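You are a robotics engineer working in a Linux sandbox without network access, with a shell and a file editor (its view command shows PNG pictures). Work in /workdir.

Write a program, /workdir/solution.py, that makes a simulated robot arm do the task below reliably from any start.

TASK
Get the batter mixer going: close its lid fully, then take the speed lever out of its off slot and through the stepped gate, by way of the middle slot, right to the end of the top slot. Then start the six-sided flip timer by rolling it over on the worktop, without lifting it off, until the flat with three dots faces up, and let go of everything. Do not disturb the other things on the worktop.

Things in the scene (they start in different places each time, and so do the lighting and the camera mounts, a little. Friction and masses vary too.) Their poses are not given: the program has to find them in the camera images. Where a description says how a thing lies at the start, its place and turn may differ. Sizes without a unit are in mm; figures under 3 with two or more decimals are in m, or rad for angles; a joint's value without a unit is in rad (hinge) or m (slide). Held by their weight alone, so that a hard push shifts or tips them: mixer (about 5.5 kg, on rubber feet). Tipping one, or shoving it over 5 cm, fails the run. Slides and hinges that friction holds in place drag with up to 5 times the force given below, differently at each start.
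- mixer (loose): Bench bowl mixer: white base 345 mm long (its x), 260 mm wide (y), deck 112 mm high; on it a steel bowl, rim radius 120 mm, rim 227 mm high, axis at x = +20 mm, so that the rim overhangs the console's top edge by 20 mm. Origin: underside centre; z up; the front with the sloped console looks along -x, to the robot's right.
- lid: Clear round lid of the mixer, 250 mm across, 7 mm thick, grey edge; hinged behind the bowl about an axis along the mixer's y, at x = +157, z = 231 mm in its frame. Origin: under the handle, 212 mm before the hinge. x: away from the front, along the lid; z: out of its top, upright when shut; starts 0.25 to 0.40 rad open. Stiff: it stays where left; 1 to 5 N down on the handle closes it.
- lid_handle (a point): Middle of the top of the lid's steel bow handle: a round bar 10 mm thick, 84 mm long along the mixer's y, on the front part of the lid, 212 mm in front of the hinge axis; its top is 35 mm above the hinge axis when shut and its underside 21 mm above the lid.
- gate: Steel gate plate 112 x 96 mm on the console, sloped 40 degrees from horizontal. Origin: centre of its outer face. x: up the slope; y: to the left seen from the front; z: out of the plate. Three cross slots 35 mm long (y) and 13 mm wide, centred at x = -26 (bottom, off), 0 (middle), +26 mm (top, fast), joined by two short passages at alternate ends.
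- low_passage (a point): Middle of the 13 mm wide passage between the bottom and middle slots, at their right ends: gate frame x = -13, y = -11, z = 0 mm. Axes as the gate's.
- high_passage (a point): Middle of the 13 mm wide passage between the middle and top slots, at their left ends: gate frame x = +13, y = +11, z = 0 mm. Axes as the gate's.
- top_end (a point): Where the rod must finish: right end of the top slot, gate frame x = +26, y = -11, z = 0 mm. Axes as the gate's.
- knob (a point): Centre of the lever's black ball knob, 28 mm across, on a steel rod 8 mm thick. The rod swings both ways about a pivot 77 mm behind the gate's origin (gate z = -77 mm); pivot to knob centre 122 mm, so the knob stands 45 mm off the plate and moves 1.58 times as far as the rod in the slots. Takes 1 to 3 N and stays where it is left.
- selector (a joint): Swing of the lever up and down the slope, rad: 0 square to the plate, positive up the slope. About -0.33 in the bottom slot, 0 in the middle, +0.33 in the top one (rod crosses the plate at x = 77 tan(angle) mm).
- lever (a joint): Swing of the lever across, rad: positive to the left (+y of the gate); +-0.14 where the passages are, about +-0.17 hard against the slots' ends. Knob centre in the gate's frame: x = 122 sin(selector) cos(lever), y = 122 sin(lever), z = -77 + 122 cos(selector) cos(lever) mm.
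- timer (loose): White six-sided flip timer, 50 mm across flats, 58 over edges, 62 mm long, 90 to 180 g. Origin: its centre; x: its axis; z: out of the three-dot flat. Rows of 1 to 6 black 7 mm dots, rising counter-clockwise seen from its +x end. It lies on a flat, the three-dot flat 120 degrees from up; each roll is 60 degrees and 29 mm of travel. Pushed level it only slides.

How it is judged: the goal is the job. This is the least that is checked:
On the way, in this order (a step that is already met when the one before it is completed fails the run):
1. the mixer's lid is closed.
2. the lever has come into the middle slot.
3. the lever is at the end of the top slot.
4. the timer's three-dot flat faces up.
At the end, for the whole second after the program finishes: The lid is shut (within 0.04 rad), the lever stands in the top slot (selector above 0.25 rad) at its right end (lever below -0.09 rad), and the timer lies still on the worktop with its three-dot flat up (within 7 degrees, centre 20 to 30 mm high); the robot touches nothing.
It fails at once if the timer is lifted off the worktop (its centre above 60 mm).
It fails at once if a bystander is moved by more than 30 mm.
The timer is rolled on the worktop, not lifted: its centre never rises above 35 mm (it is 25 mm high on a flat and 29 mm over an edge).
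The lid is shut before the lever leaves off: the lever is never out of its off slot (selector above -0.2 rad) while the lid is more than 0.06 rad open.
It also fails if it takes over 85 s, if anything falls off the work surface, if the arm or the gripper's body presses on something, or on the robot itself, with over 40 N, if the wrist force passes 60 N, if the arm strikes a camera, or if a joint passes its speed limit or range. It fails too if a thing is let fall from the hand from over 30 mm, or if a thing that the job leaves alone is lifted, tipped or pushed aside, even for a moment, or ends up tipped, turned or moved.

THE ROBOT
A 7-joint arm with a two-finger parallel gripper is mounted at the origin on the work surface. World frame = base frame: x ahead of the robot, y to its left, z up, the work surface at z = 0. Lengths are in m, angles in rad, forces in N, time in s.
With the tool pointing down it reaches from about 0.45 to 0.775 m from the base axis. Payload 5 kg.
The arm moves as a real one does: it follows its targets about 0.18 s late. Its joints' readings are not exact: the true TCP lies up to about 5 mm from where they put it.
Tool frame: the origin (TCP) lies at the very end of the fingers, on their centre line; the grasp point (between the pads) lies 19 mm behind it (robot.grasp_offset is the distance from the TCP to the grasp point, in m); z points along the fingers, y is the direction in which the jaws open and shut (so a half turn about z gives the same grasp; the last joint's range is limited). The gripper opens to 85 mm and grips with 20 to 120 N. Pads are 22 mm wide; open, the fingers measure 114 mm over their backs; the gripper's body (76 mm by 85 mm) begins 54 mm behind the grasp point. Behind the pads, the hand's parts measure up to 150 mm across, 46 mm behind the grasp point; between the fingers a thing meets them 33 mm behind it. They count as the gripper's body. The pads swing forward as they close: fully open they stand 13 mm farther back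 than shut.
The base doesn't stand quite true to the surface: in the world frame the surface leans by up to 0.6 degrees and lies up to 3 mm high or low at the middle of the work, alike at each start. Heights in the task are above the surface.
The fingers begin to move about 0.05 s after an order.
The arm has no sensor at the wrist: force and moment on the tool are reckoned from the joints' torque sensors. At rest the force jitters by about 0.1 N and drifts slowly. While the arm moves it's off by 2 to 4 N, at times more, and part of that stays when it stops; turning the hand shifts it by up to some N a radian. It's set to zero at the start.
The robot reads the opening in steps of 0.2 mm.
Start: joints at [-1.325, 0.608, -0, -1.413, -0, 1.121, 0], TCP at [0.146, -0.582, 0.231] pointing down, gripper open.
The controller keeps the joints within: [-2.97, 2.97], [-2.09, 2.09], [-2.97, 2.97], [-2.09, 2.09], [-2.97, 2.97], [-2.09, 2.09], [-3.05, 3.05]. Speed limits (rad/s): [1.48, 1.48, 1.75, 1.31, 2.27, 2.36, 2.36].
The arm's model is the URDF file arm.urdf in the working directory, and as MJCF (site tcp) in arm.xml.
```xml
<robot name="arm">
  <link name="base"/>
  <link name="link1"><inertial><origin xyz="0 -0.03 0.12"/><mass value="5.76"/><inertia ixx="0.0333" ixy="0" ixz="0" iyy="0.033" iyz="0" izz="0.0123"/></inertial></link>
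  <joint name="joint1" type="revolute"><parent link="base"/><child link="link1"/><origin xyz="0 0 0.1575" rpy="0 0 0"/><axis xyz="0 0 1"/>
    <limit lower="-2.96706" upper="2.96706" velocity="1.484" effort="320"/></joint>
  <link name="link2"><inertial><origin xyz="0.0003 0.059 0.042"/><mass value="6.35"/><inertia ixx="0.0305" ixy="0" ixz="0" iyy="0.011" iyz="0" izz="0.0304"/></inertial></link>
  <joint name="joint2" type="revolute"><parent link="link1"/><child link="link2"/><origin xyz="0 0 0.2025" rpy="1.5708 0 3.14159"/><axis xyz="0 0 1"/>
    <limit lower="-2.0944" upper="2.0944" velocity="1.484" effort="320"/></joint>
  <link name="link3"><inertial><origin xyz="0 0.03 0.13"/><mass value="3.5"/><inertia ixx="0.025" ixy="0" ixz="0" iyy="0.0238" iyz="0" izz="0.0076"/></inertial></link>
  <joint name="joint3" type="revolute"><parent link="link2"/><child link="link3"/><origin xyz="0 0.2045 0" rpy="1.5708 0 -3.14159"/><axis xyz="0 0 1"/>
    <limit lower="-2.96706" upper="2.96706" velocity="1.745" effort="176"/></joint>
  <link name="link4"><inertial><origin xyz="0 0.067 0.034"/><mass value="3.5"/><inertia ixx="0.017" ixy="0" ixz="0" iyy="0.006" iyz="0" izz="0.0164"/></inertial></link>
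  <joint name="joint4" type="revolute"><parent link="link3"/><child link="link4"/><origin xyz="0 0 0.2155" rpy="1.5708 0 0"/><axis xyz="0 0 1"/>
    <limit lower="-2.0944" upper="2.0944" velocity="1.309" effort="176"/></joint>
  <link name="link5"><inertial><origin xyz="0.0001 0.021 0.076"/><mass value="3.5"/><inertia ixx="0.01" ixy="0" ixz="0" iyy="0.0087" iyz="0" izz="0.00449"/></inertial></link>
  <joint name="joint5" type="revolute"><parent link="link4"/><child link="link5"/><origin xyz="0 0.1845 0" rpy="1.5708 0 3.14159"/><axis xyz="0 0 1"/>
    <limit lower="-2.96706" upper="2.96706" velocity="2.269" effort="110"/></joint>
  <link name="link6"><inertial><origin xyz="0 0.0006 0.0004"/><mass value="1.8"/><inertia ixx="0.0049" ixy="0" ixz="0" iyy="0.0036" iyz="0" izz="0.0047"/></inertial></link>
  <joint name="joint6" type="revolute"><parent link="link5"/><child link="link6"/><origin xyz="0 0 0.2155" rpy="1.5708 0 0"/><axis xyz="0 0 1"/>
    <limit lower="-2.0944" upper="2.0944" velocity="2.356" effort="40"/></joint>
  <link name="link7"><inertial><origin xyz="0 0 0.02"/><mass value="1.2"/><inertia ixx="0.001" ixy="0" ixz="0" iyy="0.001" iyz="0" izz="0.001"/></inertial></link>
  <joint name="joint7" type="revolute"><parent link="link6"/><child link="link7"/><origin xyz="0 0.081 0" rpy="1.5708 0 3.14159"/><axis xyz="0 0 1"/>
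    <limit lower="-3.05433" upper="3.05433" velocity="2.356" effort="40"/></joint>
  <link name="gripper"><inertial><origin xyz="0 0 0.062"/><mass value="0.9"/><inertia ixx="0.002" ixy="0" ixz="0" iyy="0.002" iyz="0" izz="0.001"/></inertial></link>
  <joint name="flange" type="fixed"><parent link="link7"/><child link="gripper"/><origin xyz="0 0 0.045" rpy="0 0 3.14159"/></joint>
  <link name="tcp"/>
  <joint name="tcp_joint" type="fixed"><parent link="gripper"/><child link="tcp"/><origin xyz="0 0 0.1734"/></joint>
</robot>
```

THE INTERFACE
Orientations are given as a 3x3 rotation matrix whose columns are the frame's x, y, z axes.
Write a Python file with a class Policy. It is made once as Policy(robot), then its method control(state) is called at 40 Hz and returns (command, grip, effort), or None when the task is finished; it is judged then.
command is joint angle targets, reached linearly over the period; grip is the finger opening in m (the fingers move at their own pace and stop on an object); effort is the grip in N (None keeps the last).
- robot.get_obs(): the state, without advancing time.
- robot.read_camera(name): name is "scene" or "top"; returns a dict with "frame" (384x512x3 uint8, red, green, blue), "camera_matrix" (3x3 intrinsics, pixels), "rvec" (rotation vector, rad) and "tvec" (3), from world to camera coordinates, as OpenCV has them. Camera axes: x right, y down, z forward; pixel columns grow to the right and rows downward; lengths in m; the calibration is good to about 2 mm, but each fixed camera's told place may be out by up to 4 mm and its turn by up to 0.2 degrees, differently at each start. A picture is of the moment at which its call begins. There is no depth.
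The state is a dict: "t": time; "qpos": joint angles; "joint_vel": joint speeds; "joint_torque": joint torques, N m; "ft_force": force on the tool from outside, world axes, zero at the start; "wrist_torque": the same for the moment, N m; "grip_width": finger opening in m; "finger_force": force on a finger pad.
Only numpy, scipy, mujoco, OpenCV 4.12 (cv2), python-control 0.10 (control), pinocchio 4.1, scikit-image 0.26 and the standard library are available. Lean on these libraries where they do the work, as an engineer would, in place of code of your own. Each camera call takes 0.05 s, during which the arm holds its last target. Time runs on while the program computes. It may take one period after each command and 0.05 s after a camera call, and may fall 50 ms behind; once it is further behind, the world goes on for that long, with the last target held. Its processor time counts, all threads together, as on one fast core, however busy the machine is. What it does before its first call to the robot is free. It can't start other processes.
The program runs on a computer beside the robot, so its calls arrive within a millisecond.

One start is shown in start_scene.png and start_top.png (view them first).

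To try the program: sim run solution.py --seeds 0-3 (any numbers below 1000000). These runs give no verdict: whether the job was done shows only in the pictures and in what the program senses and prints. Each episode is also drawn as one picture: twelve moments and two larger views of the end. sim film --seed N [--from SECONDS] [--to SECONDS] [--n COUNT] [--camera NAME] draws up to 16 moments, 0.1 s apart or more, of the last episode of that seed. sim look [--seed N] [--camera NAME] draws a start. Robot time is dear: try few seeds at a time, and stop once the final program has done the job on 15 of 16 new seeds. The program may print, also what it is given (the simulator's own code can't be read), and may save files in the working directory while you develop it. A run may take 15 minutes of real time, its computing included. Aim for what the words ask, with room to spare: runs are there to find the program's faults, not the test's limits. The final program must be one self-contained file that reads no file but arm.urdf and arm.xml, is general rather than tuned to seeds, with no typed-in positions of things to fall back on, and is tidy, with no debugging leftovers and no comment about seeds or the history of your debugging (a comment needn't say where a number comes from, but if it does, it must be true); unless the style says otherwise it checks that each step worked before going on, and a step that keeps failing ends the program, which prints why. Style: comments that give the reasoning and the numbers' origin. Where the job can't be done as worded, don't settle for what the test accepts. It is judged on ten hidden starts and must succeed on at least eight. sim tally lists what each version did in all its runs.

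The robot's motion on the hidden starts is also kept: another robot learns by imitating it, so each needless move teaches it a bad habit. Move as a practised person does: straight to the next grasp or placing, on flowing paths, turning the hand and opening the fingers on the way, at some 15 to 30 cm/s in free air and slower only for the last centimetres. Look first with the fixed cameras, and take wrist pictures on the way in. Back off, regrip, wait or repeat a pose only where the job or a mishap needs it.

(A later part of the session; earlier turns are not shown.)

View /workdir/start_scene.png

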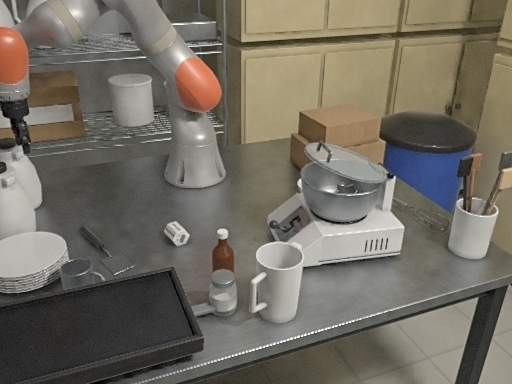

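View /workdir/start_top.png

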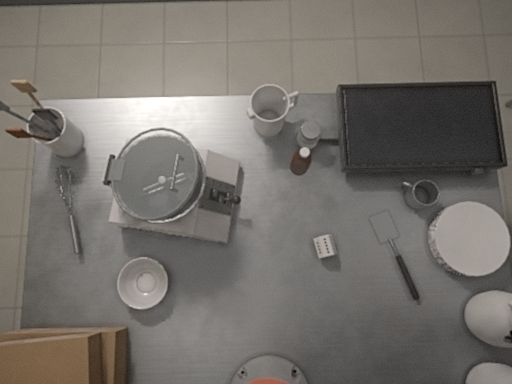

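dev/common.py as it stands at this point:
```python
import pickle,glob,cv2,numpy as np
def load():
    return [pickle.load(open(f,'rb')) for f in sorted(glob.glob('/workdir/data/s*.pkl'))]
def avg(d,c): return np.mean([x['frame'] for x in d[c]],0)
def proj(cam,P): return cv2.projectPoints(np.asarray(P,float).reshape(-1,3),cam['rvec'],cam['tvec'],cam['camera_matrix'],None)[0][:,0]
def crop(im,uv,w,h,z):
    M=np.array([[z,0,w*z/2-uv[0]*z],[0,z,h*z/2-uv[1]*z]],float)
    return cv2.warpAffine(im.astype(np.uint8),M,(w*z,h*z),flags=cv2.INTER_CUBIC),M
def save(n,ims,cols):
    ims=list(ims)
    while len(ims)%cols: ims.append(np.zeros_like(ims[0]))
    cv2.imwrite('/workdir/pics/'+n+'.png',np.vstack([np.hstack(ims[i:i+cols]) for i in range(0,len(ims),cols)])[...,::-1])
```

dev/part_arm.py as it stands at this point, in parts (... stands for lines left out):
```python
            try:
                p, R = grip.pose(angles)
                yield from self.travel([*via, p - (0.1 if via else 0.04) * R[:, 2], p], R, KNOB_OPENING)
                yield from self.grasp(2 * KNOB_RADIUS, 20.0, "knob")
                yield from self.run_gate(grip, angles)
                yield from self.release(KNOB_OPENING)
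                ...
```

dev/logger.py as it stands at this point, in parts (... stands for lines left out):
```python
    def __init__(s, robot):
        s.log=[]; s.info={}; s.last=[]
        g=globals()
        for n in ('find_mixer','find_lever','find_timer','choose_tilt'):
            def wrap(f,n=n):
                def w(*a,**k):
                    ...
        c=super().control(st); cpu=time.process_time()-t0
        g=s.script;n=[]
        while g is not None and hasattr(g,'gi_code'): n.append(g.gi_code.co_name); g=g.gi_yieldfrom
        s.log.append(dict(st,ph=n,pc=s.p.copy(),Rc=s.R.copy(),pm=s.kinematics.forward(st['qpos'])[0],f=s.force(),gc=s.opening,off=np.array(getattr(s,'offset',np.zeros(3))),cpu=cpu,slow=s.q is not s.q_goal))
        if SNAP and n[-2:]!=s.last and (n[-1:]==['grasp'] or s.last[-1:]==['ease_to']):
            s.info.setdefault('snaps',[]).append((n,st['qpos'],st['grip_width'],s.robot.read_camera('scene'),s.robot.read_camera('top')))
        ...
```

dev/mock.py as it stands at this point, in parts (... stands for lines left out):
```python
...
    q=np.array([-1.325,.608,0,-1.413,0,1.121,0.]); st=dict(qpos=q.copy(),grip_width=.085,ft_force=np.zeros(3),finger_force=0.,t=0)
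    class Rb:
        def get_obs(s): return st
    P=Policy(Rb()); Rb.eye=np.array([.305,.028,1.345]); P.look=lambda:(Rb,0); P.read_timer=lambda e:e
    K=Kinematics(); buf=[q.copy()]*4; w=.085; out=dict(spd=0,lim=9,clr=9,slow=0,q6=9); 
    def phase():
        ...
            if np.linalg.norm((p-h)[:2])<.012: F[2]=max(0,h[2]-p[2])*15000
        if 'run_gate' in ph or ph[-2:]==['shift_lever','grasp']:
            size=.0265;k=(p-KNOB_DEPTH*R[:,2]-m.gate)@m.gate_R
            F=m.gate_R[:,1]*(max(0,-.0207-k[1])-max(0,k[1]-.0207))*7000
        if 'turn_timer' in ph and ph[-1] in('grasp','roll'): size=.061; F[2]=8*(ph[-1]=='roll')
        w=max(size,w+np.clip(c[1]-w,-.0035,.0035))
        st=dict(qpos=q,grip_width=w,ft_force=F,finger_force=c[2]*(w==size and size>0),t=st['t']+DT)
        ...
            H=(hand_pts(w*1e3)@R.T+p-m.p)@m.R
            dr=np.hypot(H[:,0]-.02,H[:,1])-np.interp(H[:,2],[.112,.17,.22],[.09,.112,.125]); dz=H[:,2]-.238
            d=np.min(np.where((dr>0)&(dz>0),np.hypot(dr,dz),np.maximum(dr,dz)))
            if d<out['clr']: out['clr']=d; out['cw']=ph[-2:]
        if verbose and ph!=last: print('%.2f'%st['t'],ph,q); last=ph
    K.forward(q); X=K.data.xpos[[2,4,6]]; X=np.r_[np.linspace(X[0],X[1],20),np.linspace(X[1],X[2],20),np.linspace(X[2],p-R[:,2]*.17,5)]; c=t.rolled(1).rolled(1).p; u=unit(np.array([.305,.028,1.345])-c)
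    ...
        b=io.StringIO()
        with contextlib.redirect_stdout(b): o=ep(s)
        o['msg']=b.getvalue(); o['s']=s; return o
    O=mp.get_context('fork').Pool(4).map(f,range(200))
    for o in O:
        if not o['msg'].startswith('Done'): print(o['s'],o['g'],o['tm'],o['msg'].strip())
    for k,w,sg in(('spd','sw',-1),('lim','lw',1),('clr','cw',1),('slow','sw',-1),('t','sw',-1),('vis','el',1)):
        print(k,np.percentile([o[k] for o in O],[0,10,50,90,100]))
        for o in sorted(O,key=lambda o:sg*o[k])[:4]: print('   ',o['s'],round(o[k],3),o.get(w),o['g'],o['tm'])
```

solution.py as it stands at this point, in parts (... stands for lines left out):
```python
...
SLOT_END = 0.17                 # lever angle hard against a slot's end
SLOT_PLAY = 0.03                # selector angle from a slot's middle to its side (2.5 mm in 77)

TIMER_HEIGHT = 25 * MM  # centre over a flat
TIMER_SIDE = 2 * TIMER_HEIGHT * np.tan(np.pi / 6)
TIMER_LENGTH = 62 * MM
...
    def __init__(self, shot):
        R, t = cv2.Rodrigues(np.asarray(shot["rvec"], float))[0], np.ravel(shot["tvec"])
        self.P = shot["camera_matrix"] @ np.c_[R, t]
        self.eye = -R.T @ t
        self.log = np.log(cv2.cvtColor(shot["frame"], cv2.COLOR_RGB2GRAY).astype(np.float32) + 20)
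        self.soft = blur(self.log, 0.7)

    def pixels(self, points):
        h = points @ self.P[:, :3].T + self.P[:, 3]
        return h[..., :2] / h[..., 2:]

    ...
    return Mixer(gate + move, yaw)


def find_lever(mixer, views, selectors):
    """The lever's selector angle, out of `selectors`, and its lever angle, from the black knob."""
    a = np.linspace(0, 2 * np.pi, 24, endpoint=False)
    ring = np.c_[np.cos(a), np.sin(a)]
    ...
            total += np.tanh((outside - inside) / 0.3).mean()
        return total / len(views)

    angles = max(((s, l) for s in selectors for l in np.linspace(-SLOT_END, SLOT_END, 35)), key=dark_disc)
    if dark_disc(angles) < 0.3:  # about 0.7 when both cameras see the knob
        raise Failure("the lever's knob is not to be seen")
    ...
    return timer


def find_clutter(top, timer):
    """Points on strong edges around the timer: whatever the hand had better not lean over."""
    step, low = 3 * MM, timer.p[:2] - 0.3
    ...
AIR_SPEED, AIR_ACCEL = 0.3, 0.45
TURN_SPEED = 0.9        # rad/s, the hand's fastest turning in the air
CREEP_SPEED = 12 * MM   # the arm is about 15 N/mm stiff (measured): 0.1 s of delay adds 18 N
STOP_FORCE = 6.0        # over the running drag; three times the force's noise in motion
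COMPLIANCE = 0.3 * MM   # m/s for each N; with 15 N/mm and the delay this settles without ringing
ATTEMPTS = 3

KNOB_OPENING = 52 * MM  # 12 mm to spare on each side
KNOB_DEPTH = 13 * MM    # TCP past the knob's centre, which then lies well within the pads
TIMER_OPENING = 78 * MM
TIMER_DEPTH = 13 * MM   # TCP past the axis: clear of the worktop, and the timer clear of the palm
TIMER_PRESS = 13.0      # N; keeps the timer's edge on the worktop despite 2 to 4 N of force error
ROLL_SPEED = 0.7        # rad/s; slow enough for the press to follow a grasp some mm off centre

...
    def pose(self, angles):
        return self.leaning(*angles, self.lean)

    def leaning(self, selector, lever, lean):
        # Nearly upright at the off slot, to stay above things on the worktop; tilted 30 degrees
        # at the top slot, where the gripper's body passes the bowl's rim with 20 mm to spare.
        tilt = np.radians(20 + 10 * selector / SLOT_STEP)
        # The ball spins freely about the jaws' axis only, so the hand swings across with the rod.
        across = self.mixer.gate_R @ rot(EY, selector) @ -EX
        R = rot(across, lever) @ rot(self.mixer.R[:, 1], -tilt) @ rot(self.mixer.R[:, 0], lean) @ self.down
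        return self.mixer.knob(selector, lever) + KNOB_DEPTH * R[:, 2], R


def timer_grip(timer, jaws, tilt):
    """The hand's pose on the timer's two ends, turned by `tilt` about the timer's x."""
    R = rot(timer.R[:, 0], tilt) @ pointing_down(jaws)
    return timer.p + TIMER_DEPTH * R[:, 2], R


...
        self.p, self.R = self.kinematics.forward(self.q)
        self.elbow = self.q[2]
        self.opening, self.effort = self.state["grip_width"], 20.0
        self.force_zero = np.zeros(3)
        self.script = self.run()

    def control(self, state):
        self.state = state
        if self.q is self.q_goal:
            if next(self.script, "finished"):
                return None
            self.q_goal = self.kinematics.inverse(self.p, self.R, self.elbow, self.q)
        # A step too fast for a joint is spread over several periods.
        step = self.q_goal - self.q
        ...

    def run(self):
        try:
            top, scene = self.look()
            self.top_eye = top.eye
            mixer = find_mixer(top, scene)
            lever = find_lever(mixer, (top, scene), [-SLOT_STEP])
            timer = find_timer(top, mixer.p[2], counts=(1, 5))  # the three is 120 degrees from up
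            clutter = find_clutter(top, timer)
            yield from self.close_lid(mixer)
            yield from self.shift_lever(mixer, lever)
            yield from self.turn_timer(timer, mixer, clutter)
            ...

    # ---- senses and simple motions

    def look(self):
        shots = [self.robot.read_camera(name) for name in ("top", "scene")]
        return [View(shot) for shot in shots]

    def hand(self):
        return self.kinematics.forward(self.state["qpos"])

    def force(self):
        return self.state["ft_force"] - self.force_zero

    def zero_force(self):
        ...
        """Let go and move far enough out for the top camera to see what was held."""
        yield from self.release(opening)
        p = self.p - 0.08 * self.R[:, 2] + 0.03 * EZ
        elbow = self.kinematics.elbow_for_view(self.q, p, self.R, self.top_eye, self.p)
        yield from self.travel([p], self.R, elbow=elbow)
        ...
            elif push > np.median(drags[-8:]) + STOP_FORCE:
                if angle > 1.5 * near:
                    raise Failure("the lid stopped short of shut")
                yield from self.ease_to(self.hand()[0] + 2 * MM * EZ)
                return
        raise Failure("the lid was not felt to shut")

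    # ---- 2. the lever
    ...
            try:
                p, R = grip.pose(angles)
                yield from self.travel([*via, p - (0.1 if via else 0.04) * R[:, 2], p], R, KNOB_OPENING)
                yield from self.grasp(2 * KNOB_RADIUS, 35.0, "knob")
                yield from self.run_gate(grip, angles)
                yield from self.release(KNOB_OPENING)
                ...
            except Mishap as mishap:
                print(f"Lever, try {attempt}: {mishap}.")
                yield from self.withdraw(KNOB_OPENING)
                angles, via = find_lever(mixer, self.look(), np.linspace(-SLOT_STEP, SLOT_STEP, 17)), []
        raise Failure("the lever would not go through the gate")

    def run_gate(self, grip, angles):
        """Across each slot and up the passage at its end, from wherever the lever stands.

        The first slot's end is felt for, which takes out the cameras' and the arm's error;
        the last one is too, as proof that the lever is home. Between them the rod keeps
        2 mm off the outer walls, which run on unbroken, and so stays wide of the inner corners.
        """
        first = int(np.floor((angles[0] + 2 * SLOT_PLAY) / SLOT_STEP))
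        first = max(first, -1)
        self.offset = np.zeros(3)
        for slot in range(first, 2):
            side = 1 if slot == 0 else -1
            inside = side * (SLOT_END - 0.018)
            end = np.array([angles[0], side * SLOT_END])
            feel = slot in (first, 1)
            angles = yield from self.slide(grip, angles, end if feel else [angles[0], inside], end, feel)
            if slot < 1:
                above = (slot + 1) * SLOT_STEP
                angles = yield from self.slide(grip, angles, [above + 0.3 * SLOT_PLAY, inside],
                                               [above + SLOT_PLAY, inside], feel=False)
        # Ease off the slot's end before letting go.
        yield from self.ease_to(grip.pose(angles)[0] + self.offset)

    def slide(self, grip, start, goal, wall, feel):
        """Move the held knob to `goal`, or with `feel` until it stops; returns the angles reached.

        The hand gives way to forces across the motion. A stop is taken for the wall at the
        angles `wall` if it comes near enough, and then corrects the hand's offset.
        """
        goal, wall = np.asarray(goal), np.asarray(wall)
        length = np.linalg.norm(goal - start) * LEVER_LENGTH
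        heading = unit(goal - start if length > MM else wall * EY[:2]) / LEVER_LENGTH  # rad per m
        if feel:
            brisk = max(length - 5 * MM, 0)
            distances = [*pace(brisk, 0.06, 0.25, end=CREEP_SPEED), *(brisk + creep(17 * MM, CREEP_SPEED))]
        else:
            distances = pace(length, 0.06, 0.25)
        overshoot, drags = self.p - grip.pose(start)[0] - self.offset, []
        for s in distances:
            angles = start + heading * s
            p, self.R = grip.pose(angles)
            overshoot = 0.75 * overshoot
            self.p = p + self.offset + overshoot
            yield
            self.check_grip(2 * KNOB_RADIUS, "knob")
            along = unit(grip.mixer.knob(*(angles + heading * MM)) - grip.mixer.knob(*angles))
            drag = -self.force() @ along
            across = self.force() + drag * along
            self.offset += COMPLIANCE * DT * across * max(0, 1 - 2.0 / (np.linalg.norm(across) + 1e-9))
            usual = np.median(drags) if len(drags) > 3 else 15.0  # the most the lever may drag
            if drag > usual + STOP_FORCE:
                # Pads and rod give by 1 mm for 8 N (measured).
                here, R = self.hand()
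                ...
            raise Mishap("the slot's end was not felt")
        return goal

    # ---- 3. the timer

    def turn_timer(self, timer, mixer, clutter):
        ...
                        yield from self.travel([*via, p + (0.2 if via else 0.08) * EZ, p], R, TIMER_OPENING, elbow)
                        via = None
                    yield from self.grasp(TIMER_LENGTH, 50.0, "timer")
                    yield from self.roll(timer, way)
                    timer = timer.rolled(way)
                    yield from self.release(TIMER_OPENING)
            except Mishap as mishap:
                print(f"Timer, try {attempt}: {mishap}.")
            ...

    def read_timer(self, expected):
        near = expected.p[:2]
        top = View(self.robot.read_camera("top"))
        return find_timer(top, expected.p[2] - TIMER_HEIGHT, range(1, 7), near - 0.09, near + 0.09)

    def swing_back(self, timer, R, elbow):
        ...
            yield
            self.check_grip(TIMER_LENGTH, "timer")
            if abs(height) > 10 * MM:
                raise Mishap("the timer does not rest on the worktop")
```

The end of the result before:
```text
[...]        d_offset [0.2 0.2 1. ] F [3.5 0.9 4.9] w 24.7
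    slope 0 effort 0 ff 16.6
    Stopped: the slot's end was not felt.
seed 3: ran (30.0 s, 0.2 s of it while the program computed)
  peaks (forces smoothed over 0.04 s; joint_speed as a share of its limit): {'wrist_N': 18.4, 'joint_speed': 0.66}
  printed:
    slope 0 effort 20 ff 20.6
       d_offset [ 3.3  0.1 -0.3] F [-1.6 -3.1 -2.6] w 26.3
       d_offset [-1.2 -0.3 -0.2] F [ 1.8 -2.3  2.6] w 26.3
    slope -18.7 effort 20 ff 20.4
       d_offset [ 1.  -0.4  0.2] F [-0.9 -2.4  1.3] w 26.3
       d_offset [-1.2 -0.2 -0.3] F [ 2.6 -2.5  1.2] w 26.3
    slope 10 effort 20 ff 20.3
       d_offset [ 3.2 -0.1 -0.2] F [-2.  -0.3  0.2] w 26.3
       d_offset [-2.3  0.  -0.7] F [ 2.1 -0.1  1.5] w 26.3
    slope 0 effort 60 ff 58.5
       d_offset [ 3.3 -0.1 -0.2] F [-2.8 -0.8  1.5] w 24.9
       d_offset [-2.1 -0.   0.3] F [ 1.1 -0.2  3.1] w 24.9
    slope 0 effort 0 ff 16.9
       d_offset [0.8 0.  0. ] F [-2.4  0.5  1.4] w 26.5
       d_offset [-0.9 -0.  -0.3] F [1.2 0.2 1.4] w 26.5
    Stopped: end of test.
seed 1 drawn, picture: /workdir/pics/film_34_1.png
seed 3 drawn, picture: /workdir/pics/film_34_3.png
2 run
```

```bash
cd /workdir; cat > dev/he.py <<'E'
import sys,os; sys.path.insert(0,'/workdir'); os.chdir('/workdir')
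from common import *
from solution import *
K=Kinematics();ims=[]
for s in (0,1,2,3):
    d=pickle.load(open(f'data/run{s}.pkl','rb')); g=pickle.load(open(f'data/s{s:02d}.pkl','rb'))
    top,sv=View(g['top'][0]),View(g['scene'][0]); m=find_mixer(top,sv)
    n,q,w,sc,tp=d['info']['snaps'][1]; k=m.knob(*d['info']['find_lever'][0])
    p,R=K.forward(q); w*=500; print(s,(k-p)@R*1e3,d['info']['find_lever'])
    for v,f in((sv,g['scene'][0]),(sv,sc),(top,tp)):
        im,M=crop((255*(f['frame']/255.)**.6),v.pixels(k+[0,0,.01]),48,40,12)
        def pl(w,col=(255,0,0)): cv2.polylines(im,[np.round((v.pixels(w)@M[:,:2].T+M[:,2])*8).astype(np.int32)],False,col,1,cv2.LINE_AA,3)
        u=unit(np.cross(v.eye-k,EZ));u2=unit(np.cross(v.eye-k,u));a=np.linspace(0,6.29,30)[:,None]
        pl(k+.014*(np.cos(a)*u+np.sin(a)*u2))
        for y in(-w,w): pl(mm((11,y,-4),(-11,y,-4),(-11,y,-41),(11,y,-41),(11,y,-4))@R.T+p,(0,255,0))
        ims.append(im)
save('z1',ims,3)
E
cd dev; python he.py
```

View /workdir/pics/z1.png

```text
0 [-4.99359913e-03 -2.01268217e-01 -1.33295198e+01] [array([-0.32564159,  0.09      ]), array([0.32564159, 0.03      ])]
1 [ 5.64138232e-03 -1.33956226e-01 -1.33102089e+01] [array([-0.32564159,  0.13      ]), array([0.0407052, 0.15     ]), array([-0.20352599, -0.05      ]), array([0.  , 0.17])]
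2 [  0.02302712  -0.09928702 -13.30947029] [array([-0.32564159,  0.02      ]), array([0.24423119, 0.04      ])]
3 [ -0.0199425   -0.15894807 -13.31006165] [array([-0.32564159,  0.07      ]), array([0.32564159, 0.08      ])]
```

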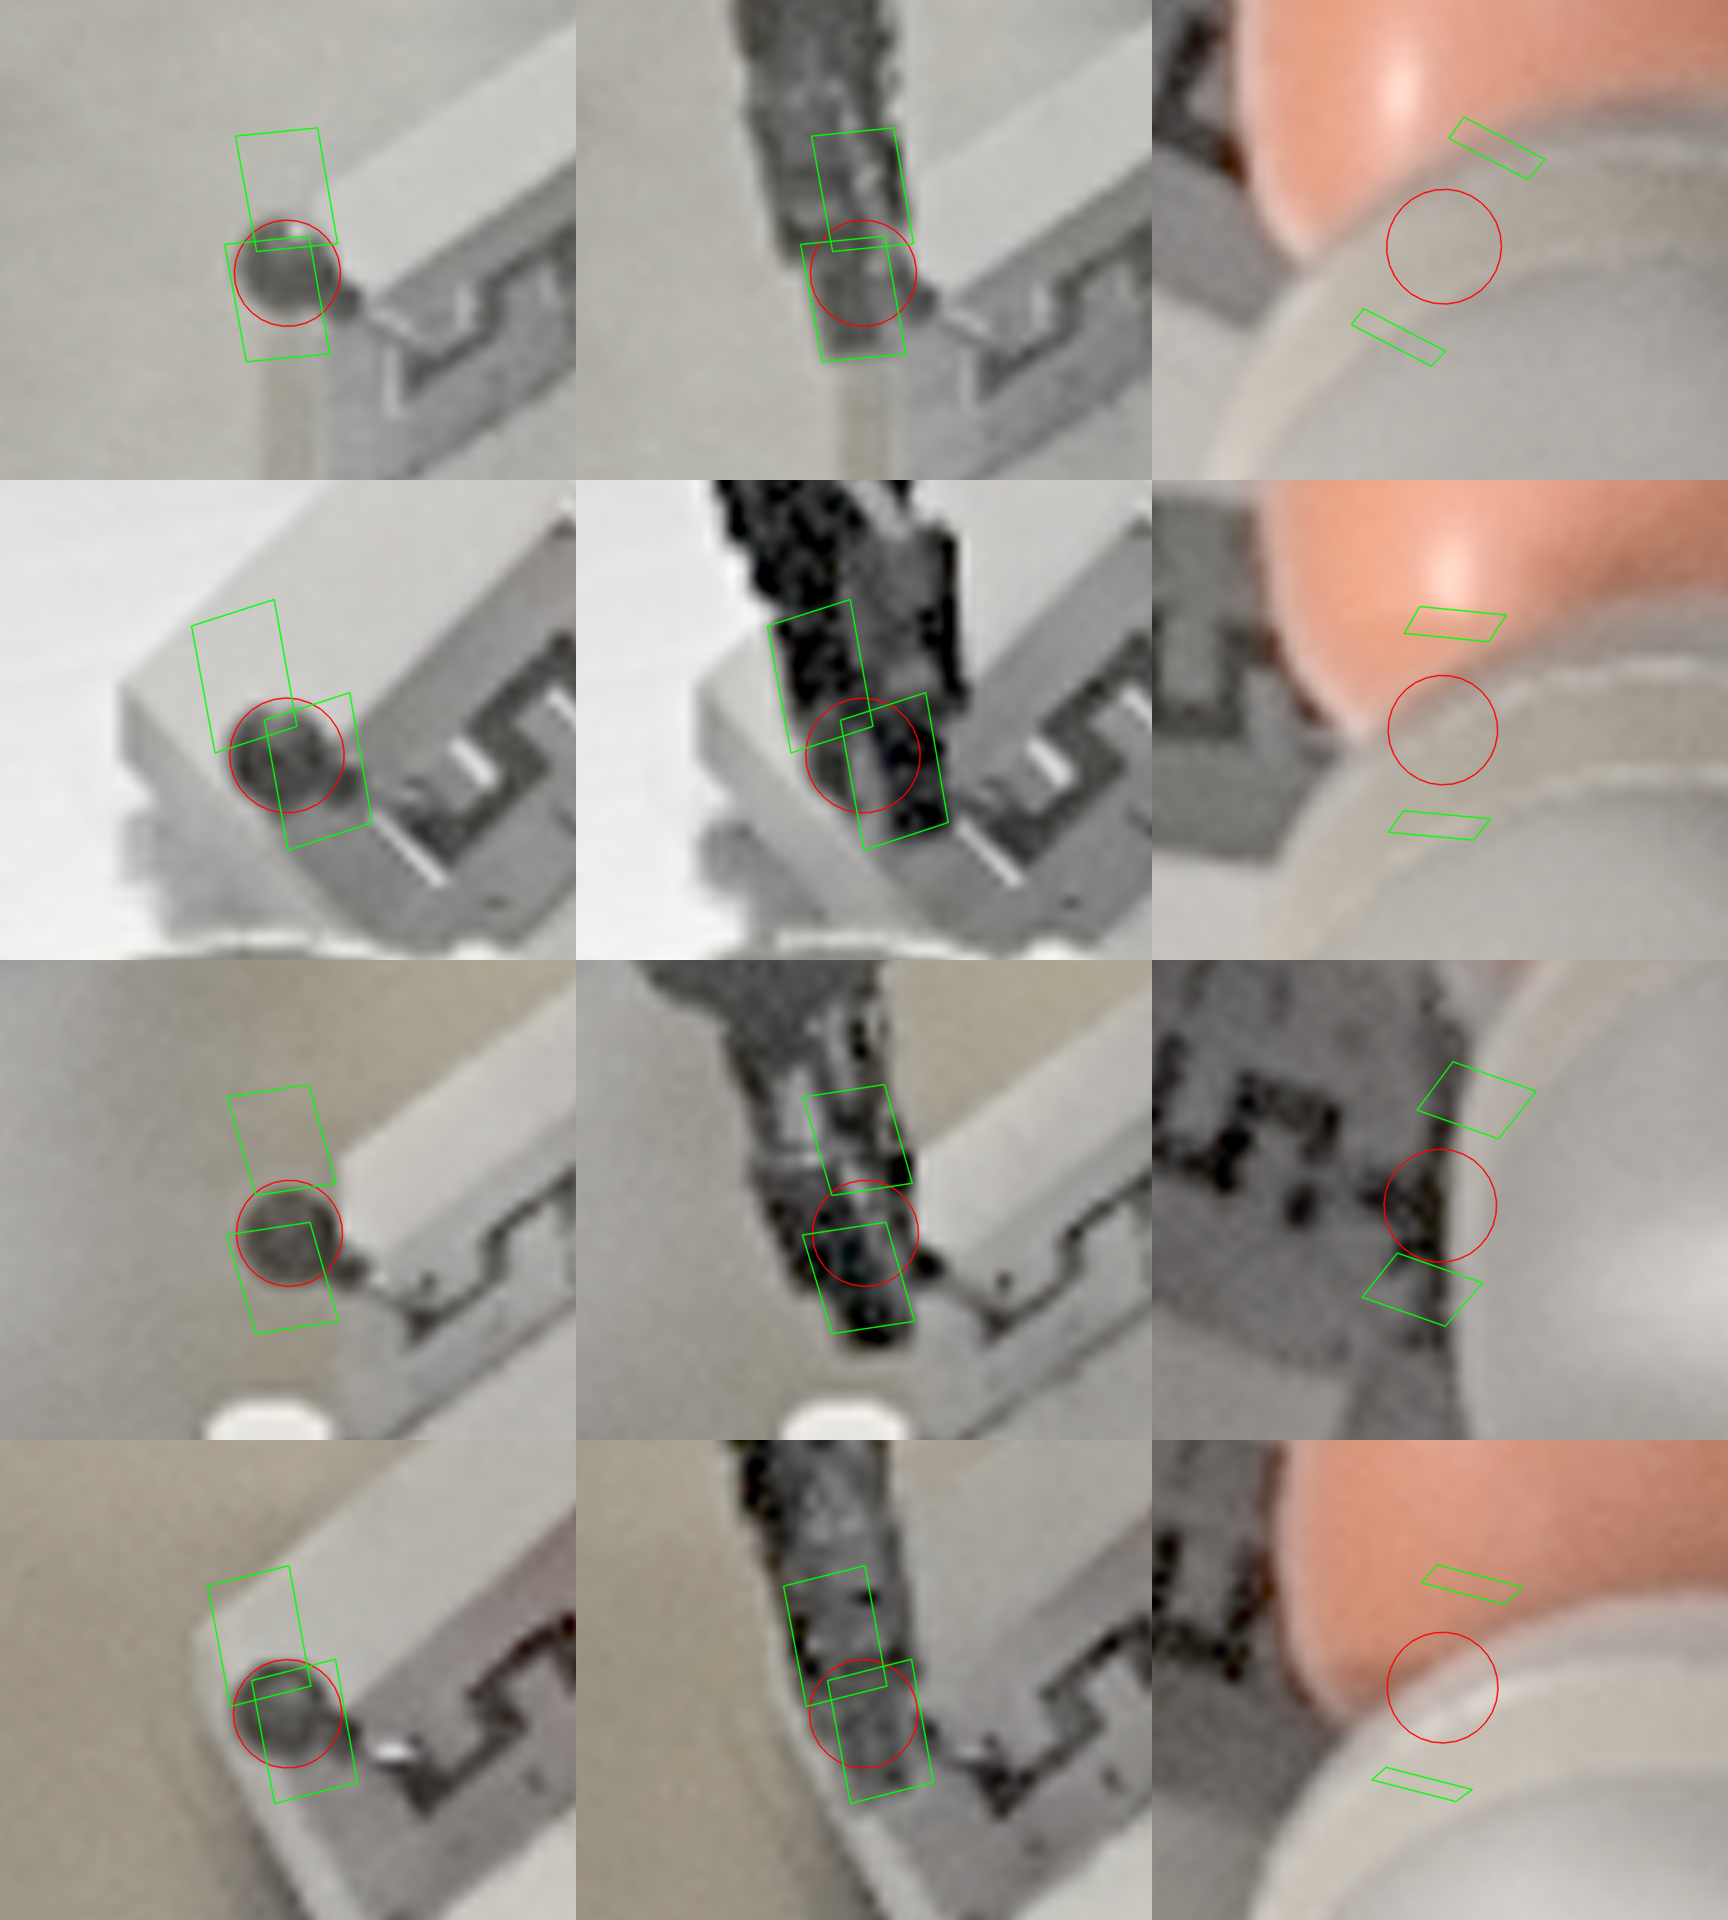

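```bash
cd /workdir; python - <<'E'
s=open('solution.py').read()
def rep(a,b):
    global s
    assert s.count(a)==1,a
    s=s.replace(a,b)
def between(a,b,new):
    global s
    i=s.index(a); j=s.index(b,i) if b else len(s)
    s=s[:i]+new+s[j:]
# vision
rep('''        self.eye = -R.T @ t
        self.log =''','''        self.eye = -R.T @ t
        self.refresh(shot)

    def refresh(self, shot):
        """Take in a newer picture, keeping the corrected calibration."""
        self.log =''')
rep('''def find_clutter(''','''def triangulate_timer(timer, top, scene):
    """Set the timer's height, along the top camera's sight line, by the scene camera if it sees it."""
    sight = (top.eye - timer.p) / (top.eye - timer.p)[2]
    aside = unit(np.cross(scene.eye - timer.p, EZ))

    def at(x):
        return Timer(timer.p + x[0] * sight + x[1] * aside, timer.yaw, timer.up)

    start = max(((z, 0) for z in np.arange(-8, 9, 2) * MM), key=lambda x: timer_match(scene, at(x)))
    x, match = climb(lambda x: timer_match(scene, at(x)), start, [MM, MM])
    return at(x) if match > 0.8 and abs(x[1]) < 3 * MM else timer


def find_hand(scene, p, R):
    """How far the upright hand is seen from where it is thought to be, across the line of sight.

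    The gripper's black body is a cylinder 75 mm across from 130 to 160 mm behind the TCP (measured).
    """
    aside = unit(np.cross(R[:, 2], scene.eye - p))
    upper, lower, radius = -160 * MM * R[:, 2], -130 * MM * R[:, 2], 37.5 * MM * aside
    body = Outline([(DARK_INSIDE, [lower - radius, upper - radius]), (DARK_INSIDE, [upper + radius, lower + radius])])
    contrast, offset = max((body.score(scene, np.eye(3), p + x * aside), x) for x in np.arange(-10, 10.1, 0.5) * MM)
    return offset * aside if contrast > 0.5 else np.zeros(3)


def find_clutter(''')
rep("def find_lever(mixer, views, selectors):\n    \"\"\"The lever's selector angle, out of `selectors`, and its lever angle, from the black knob.\"\"\"",
    "def find_lever(mixer, views, places):\n    \"\"\"Which of `places`, pairs of selector and lever angles, has the black knob.\"\"\"")
rep("max(((s, l) for s in selectors for l in np.linspace(-SLOT_END, SLOT_END, 35)), key=dark_disc)","max(places, key=dark_disc)")
rep('''TIMER_HEIGHT = 25''','''# Where the lever can stand, as selector and lever angles.
OFF_SLOT, MIDDLE_SLOT, TOP_SLOT = ([(slot * SLOT_STEP, l) for l in np.linspace(-SLOT_END, SLOT_END, 35)]
                                   for slot in (-1, 0, 1))
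PASSAGES = [(side * s, side * 0.14) for side in (-1, 1) for s in np.linspace(0, SLOT_STEP, 12)]

TIMER_HEIGHT = 25''')
# grip
between("    def leaning(self","def timer_grip",'''    def leaning(self, selector, lever, lean):
        # Nearly upright in the off slot, to stay above things on the worktop; tilted 30 degrees
        # in the top one, where the gripper's body passes the bowl's rim with 15 mm to spare.
        # A ball that spins between the pads creeps the way it is dragged, so the hand tilts
        # along the middle slot, where the drag is square to the pads.
        tilted = ease(0.5 + lever / 0.28) if abs(selector) < SLOT_STEP / 2 else selector > 0
        tilt = np.radians(10 + 20 * tilted)
        # The ball spins freely about the jaws' axis only, so the hand swings across with the rod.
        across = self.mixer.gate_R @ rot(EY, selector) @ -EX
        R = rot(across, lever + lean) @ rot(self.mixer.R[:, 1], -tilt) @ self.down
        return self.mixer.knob(selector, lever) + KNOB_DEPTH * R[:, 2], R


''')
rep("KNOB_OPENING = 52 * MM  # 12 mm to spare on each side\nKNOB_DEPTH = 13 * MM    # TCP past the knob's centre, which then lies well within the pads",
    "KNOB_OPENING = 48 * MM  # 10 mm to spare on each side\nKNOB_DEPTH = 17 * MM    # TCP past the knob's centre, which leaves the ball room to creep toward the tips")
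rep('35.0, "knob"','20.0, "knob"')
# policy
rep('''        self.force_zero = np.zeros(3)
''','''        self.force_zero = np.zeros(3)
        self.bias = np.zeros(3)  # from where the cameras see a thing to where the joints put the hand on it
''')
rep("self.kinematics.inverse(self.p, self.R, self.elbow, self.q)","self.kinematics.inverse(self.p + self.bias, self.R, self.elbow, self.q)")
between("            top, scene = self.look()","            yield from self.close_lid",'''            shots = [self.robot.read_camera(name) for name in ("top", "scene")]
            self.top, self.scene = top, scene = [View(shot) for shot in shots]
            mixer = find_mixer(top, scene)
            lever = find_lever(mixer, (top, scene), OFF_SLOT)
            timer = find_timer(top, mixer.p[2], counts=(1, 5))  # the three is 120 degrees from up
            timer = triangulate_timer(timer, top, scene)
            clutter = find_clutter(top, timer)
''')
between("    def look(self)","    def force(self)",'''    def look(self, name):
        view = self.top if name == "top" else self.scene
        view.refresh(self.robot.read_camera(name))
        return view

    def hand(self):
        p, R = self.kinematics.forward(self.state["qpos"])
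        return p - self.bias, R

    def correct_bias(self, error):
        """Allow for the hand being `error` off from where it was thought to be, without moving it."""
        self.bias = self.bias - error
        self.p = self.p + error

''')
rep("self.top_eye","self.top.eye")
rep('''                yield from self.ease_to(self.hand()[0] + 2 * MM * EZ)
                return
''','''                # The shut lid's height is known, and the hand stands in full view: both tell its error.
                touched = self.hand()[0]
                error = mixer.handle_top(0)[2] - touched[2]
                yield from self.ease_to(touched + 2 * MM * EZ)
                self.correct_bias(error * EZ * (abs(error) < 10 * MM))
                hand = self.hand()
                self.correct_bias(find_hand(self.look("scene"), *hand))
                return
''')
rep("find_lever(mixer, self.look(), np.linspace(-SLOT_STEP, SLOT_STEP, 17)), []","find_lever(mixer, views, OFF_SLOT + MIDDLE_SLOT + TOP_SLOT + PASSAGES), []")
rep("                angles, via = find_lever","                views = self.look(\"top\"), self.look(\"scene\")\n                angles, via = find_lever")
between("    def run_gate","    # ---- 3. the timer",'''    def run_gate(self, grip, angles):
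        """Across each slot and up the passage at its end, from wherever the lever stands.

        Each stretch ends by feel at a wall, which takes out the cameras' error and the ball's
        creep in the pads. The next runs 2 mm off that wall, and so stays wide of the inner corner.
        """
        self.offset = np.zeros(3)  # of the hand from its planned poses
        sideways = {}
        for slot in range(int(np.floor((angles[0] + 2 * SLOT_PLAY) / SLOT_STEP)), 2):
            side = 1 if slot == 0 else -1
            angles = yield from self.slide(grip, angles, (slot * SLOT_STEP + SLOT_PLAY - 0.018, side * SLOT_END))
            sideways[side] = self.offset @ grip.mixer.R[:, 1]
            if slot < 1:
                angles = yield from self.slide(grip, angles, ((slot + 1) * SLOT_STEP + SLOT_PLAY, side * (SLOT_END - 0.018)))
        yield from self.ease_to(grip.pose(angles)[0] + self.offset)
        # The slots' ends also tell the hand's error along the scene camera's line of sight.
        sight = unit((self.scene.eye - grip.mixer.gate) * [1, 1, 0])
        self.correct_bias(-np.mean(list(sideways.values())) * sight * (sight @ grip.mixer.R[:, 1]))

    def slide(self, grip, start, wall):
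        """Move the held knob until it stops at about the angles `wall`, giving way to side forces."""
        wall = np.array(wall)
        heading = unit(wall - start) / LEVER_LENGTH  # rad per m
        brisk = max(np.linalg.norm(wall - start) * LEVER_LENGTH - 4 * MM, 0)
        distances = [*pace(brisk, 0.06, 0.25, end=CREEP_SPEED), *(brisk + creep(14 * MM, CREEP_SPEED))]
        overshoot, drags = self.p - grip.pose(start)[0] - self.offset, []
        for s in distances:
            angles = start + heading * s
            p, self.R = grip.pose(angles)
            overshoot = 0.75 * overshoot  # what is left of the push on the last wall
            self.p = p + self.offset + overshoot
            yield
            self.check_grip(2 * KNOB_RADIUS, "knob")
            along = unit(grip.mixer.knob(*(angles + heading * MM)) - grip.mixer.knob(*angles))
            drag = -self.force() @ along
            across = self.force() + drag * along
            self.offset += COMPLIANCE * DT * across * max(0, 1 - FORCE_NOISE / (np.linalg.norm(across) + 1e-9))
            usual = np.median(drags) if len(drags) > 3 else 15.0  # the most the lever may drag
            if drag > usual + STOP_FORCE:
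                here, R = self.hand()
                knob = here - KNOB_DEPTH * R[:, 2] - along * drag / 8 * MM  # the pads give 1 mm for 8 N (measured)
                beyond = (knob - self.offset - grip.mixer.knob(*wall)) @ along
                if beyond < -10 * MM:
                    raise Mishap("the lever stopped short")
                self.offset += beyond * along
                return wall
            if s > 8 * MM:
                drags.append(drag)
        raise Mishap("the gate's wall was not felt")

''')
rep("STOP_FORCE = 6.0        # over the running drag; three times the force's noise in motion","FORCE_NOISE = 2.0       # N, while the arm moves\nSTOP_FORCE = 3 * FORCE_NOISE  # over the running drag")
rep('''        top = View(self.robot.read_camera("top"))
        return find_timer(top,''','''        return find_timer(self.look("top"),''')
rep('''                    yield from self.roll(timer, way)
                    timer = timer.rolled(way)
''','''                    timer = yield from self.roll(timer, way)
''')
rep('''                raise Mishap("the timer does not rest on the worktop")
''','''                raise Mishap("the timer does not rest on the worktop")
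        # The height given, less the press's 1 mm, shows that the timer lies off its supposed place.
        # The smallest offset that accounts for it is 30 degrees from level.
        rolled = timer.rolled(way)
        rolled.p += (height + MM) * (0.5 * EZ - 0.87 * way * timer.R[:, 1])
        return rolled
''')
rep("TIMER_PRESS = 13.0","TIMER_PRESS = 15.0")
open('solution.py','w').write(s)

s=open('dev/logger.py').read()
s=s.replace("SNAP=1","SNAP=0").replace("s.top_eye","s.top.eye").replace("'choose_tilt')","'choose_tilt','find_hand','triangulate_timer')").replace("cpu=cpu","cpu=cpu,bias=s.bias.copy()").replace("pm=s.kinematics.forward(st['qpos'])[0]","pm=s.hand()[0],Rm=s.hand()[1]")
open('dev/logger.py','w').write(s)
s=open('dev/mock.py').read()
s=s.replace("P.look=lambda:(Rb,0)","P.look=lambda n:Rb; S.View=lambda s:Rb; Rb.read_camera=lambda *a:0; S.find_hand=lambda *a:np.zeros(3); S.triangulate_timer=lambda t,*a:t")
s=s.replace("            F=m.gate_R[:,1]*(max(0,-.0207-k[1])-max(0,k[1]-.0207))*7000","""            F=m.gate_R[:,1]*(max(0,-.0207-k[1])-max(0,k[1]-.0207))*7000
            F-=m.gate_R[:,0]*max(0,k[0]-(.0037 if k[1]<0 and k[0]<.02 else .042))*7000""").replace("F[2]=8*","F[2]=15*")
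s=s.replace("            if d<out['clr']","            G=(hand_pts(w*1e3)@R.T+p-R[:,2]*.013*(w/.085)**2-m.gate)@m.gate_R; G=G[(abs(G[:,0])<.062)&(abs(G[:,1])<.13)]\n            if len(G) and G[:,2].min()<out.get('pl',9): out['pl']=G[:,2].min(); out['pw']=ph[-2:]\n            if d<out['clr']").replace("('vis','el',1)","('pl','pw',1)").replace("range(200)","range(100)")
open('dev/mock.py','w').write(s)
E
cat > dev/he.py <<'E'
import sys,os; sys.path.insert(0,'/workdir'); os.chdir('/workdir')
from common import *
from solution import *
np.set_printoptions(precision=1,suppress=True)
K=Kinematics()
for s in (0,1,2,3):
    d=pickle.load(open(f'data/run{s}.pkl','rb')); g=pickle.load(open(f'data/s{s:02d}.pkl','rb'))
    top,v=View(g['top'][0]),View(g['scene'][0]); m=find_mixer(top,v)
    for n,q,w,sc,tp in d['info']['snaps'][:2]:
        v.refresh(sc); print(s,find_hand(v,*K.forward(q))*1e3,end=' ')
    print()
for d in load():
    top,v=View(d['top'][0]),View(d['scene'][0]); m=find_mixer(top,v); t=find_timer(top,m.p[2],(5,)); t2=triangulate_timer(t,top,v); print((t2.p-t.p)*1e3,round(timer_match(v,t2),2),round(t2.p[2]*1e3-25,1))
E
cd dev; python he.py; OMP_NUM_THREADS=1 python mock.py | tail -n +22
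```

```text
0 [-0.3 -0.4 -0. ] 0 [-0.2 -0.5 -0.1] 
1 [-0. -0. -0.] 1 [0.2 0.5 0.1] 
2 [-0.4 -0.9 -0. ] 2 [-0. -0. -0.] 
3 [-2.1 -3.4 -0. ] 3 [-1.5 -4.2 -0.8] 
[ 0.  -1.6 -2.5] 0.92 3.1
[ 0.2 -1.4 -3.8] 0.92 -3.9
[ 1.1  1.4 -5. ] 0.94 -1.7
[ 0.5  1.2 -0.9] 0.92 -0.2
[ 0.  -0.6 -0.9] 0.89 1.6
[ 0.4 -1.8 -4.1] 0.91 -2.0
[ 0.  -0.5 -1.3] 0.93 -0.8
[ 0.  -0.2 -0.4] 0.93 1.5
[ 0.5  1.1 -1.8] 0.93 -2.8
[ 1.3  0.9 -4.9] 0.96 -0.5
[ 0.3 -0.4 -1.9] 0.93 -1.3
[-0.1 -0.8 -0.6] 0.91 0.3
[ 0.2  0.5 -0.4] 0.94 -2.1
[ 0.7  2.  -0.8] 0.91 0.1
[ 0.5 -0.7 -3.6] 0.92 -1.7
[ 0.4  0.4 -1.3] 0.94 -0.8
[ 0.3 -0.4 -2.4] 0.93 -2.4
[-0.1 -1.9 -2.5] 0.92 -3.7
[0.1 0.6 0.3] 0.95 -0.6
[-0.  -1.2 -1.2] 0.93 1.5
[ 0.1  0.4 -0.1] 0.91 -0.1
[ 0.6  0.5 -2.4] 0.93 0.7
[ 1.2  2.1 -3.7] 0.93 -0.5
[ 0.9  1.6 -2.8] 0.94 -0.5
24.30 ['run', 'turn_timer', 'withdraw', 'wait'] [-0.69  1.07  0.   -1.    0.43  1.4   0.83]
Done: lid shut, lever at the end of the top slot, three dots up.
spd [0.62 0.64 0.74 0.78 0.8 ]
    53 0.8 (['turn_timer', 'swing_back'], 6) [0.57 0.13] [ 0.58 -0.26 12.32 58.46]
    61 0.798 (['turn_timer', 'swing_back'], 4) [0.61 0.17] [ 0.55 -0.2  36.8  73.35]
    22 0.795 (['turn_timer', 'swing_back'], 4) [0.51 0.07] [ 0.54 -0.19 36.09 73.02]
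    82 0.793 (['turn_timer', 'swing_back'], 3) [0.68 0.09] [ 0.58 -0.2  32.49 98.9 ]
lim [0.04 0.05 0.15 0.37 0.49]
    20 0.04 (['run_gate', 'slide'], 3) [0.55 0.08] [  0.53  -0.2  -31.7   69.48]
    32 0.041 (['turn_timer', 'travel'], 3) [0.56 0.13] [ 0.5  -0.15 34.95 64.57]
    30 0.041 (['run_gate', 'slide'], 3) [0.54 0.08] [ 0.54 -0.13 27.2  67.67]
    44 0.045 (['run_gate', 'slide'], 3) [0.5  0.14] [ 0.58 -0.25 26.44 63.03]
clr [0.01 0.01 0.01 0.01 0.01]
    25 0.01 ['run_gate', 'slide'] [0.47 0.1 ] [  0.51  -0.27 -22.71  64.59]
    3 0.011 ['run_gate', 'slide'] [0.5 0.2] [ 0.53 -0.26 -4.95 61.51]
    60 0.011 ['run_gate', 'slide'] [0.48 0.07] [ 0.58 -0.12  3.74 71.3 ]
    75 0.011 ['run_gate', 'slide'] [0.49 0.18] [ 0.55 -0.11 18.61 66.74]
slow [ 0.  0.  0.  9. 17.]
    11 17 (['turn_timer', 'swing_back'], 4) [0.54 0.17] [ 0.47 -0.25 31.69 63.27]
    82 16 (['turn_timer', 'swing_back'], 3) [0.68 0.09] [ 0.58 -0.2  32.49 98.9 ]
    34 12 (['shift_lever', 'travel'], 3) [0.59 0.11] [ 0.54 -0.19 21.35 58.17]
    71 12 (['shift_lever', 'travel'], 3) [0.56 0.19] [  0.54  -0.24 -33.61  68.39]
t [24.05 24.32 24.82 25.37 25.7 ]
    93 25.7 (['run_gate', 'slide'], 3) [0.63 0.13] [  0.52  -0.16 -32.8   98.41]
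    57 25.625 (['run_gate', 'slide'], 4) [0.59 0.2 ] [  0.51  -0.2  -25.42  86.05]
    90 25.625 (['run_gate', 'slide'], 4) [0.59 0.15] [  0.52  -0.15 -27.72  73.27]
    42 25.575 (['turn_timer', 'swing_back'], 4) [0.59 0.2 ] [ 0.55 -0.26 35.2  89.73]
pl [0.01 0.01 0.01 0.01 0.01]
    25 0.006 ['turn_timer', 'travel'] [0.47 0.1 ] [  0.51  -0.27 -22.71  64.59]
    3 0.008 ['turn_timer', 'travel'] [0.5 0.2] [ 0.53 -0.26 -4.95 61.51]
    60 0.009 ['turn_timer', 'travel'] [0.48 0.07] [ 0.58 -0.12  3.74 71.3 ]
    75 0.009 ['turn_timer', 'travel'] [0.49 0.18] [ 0.55 -0.11 18.61 66.74]
```

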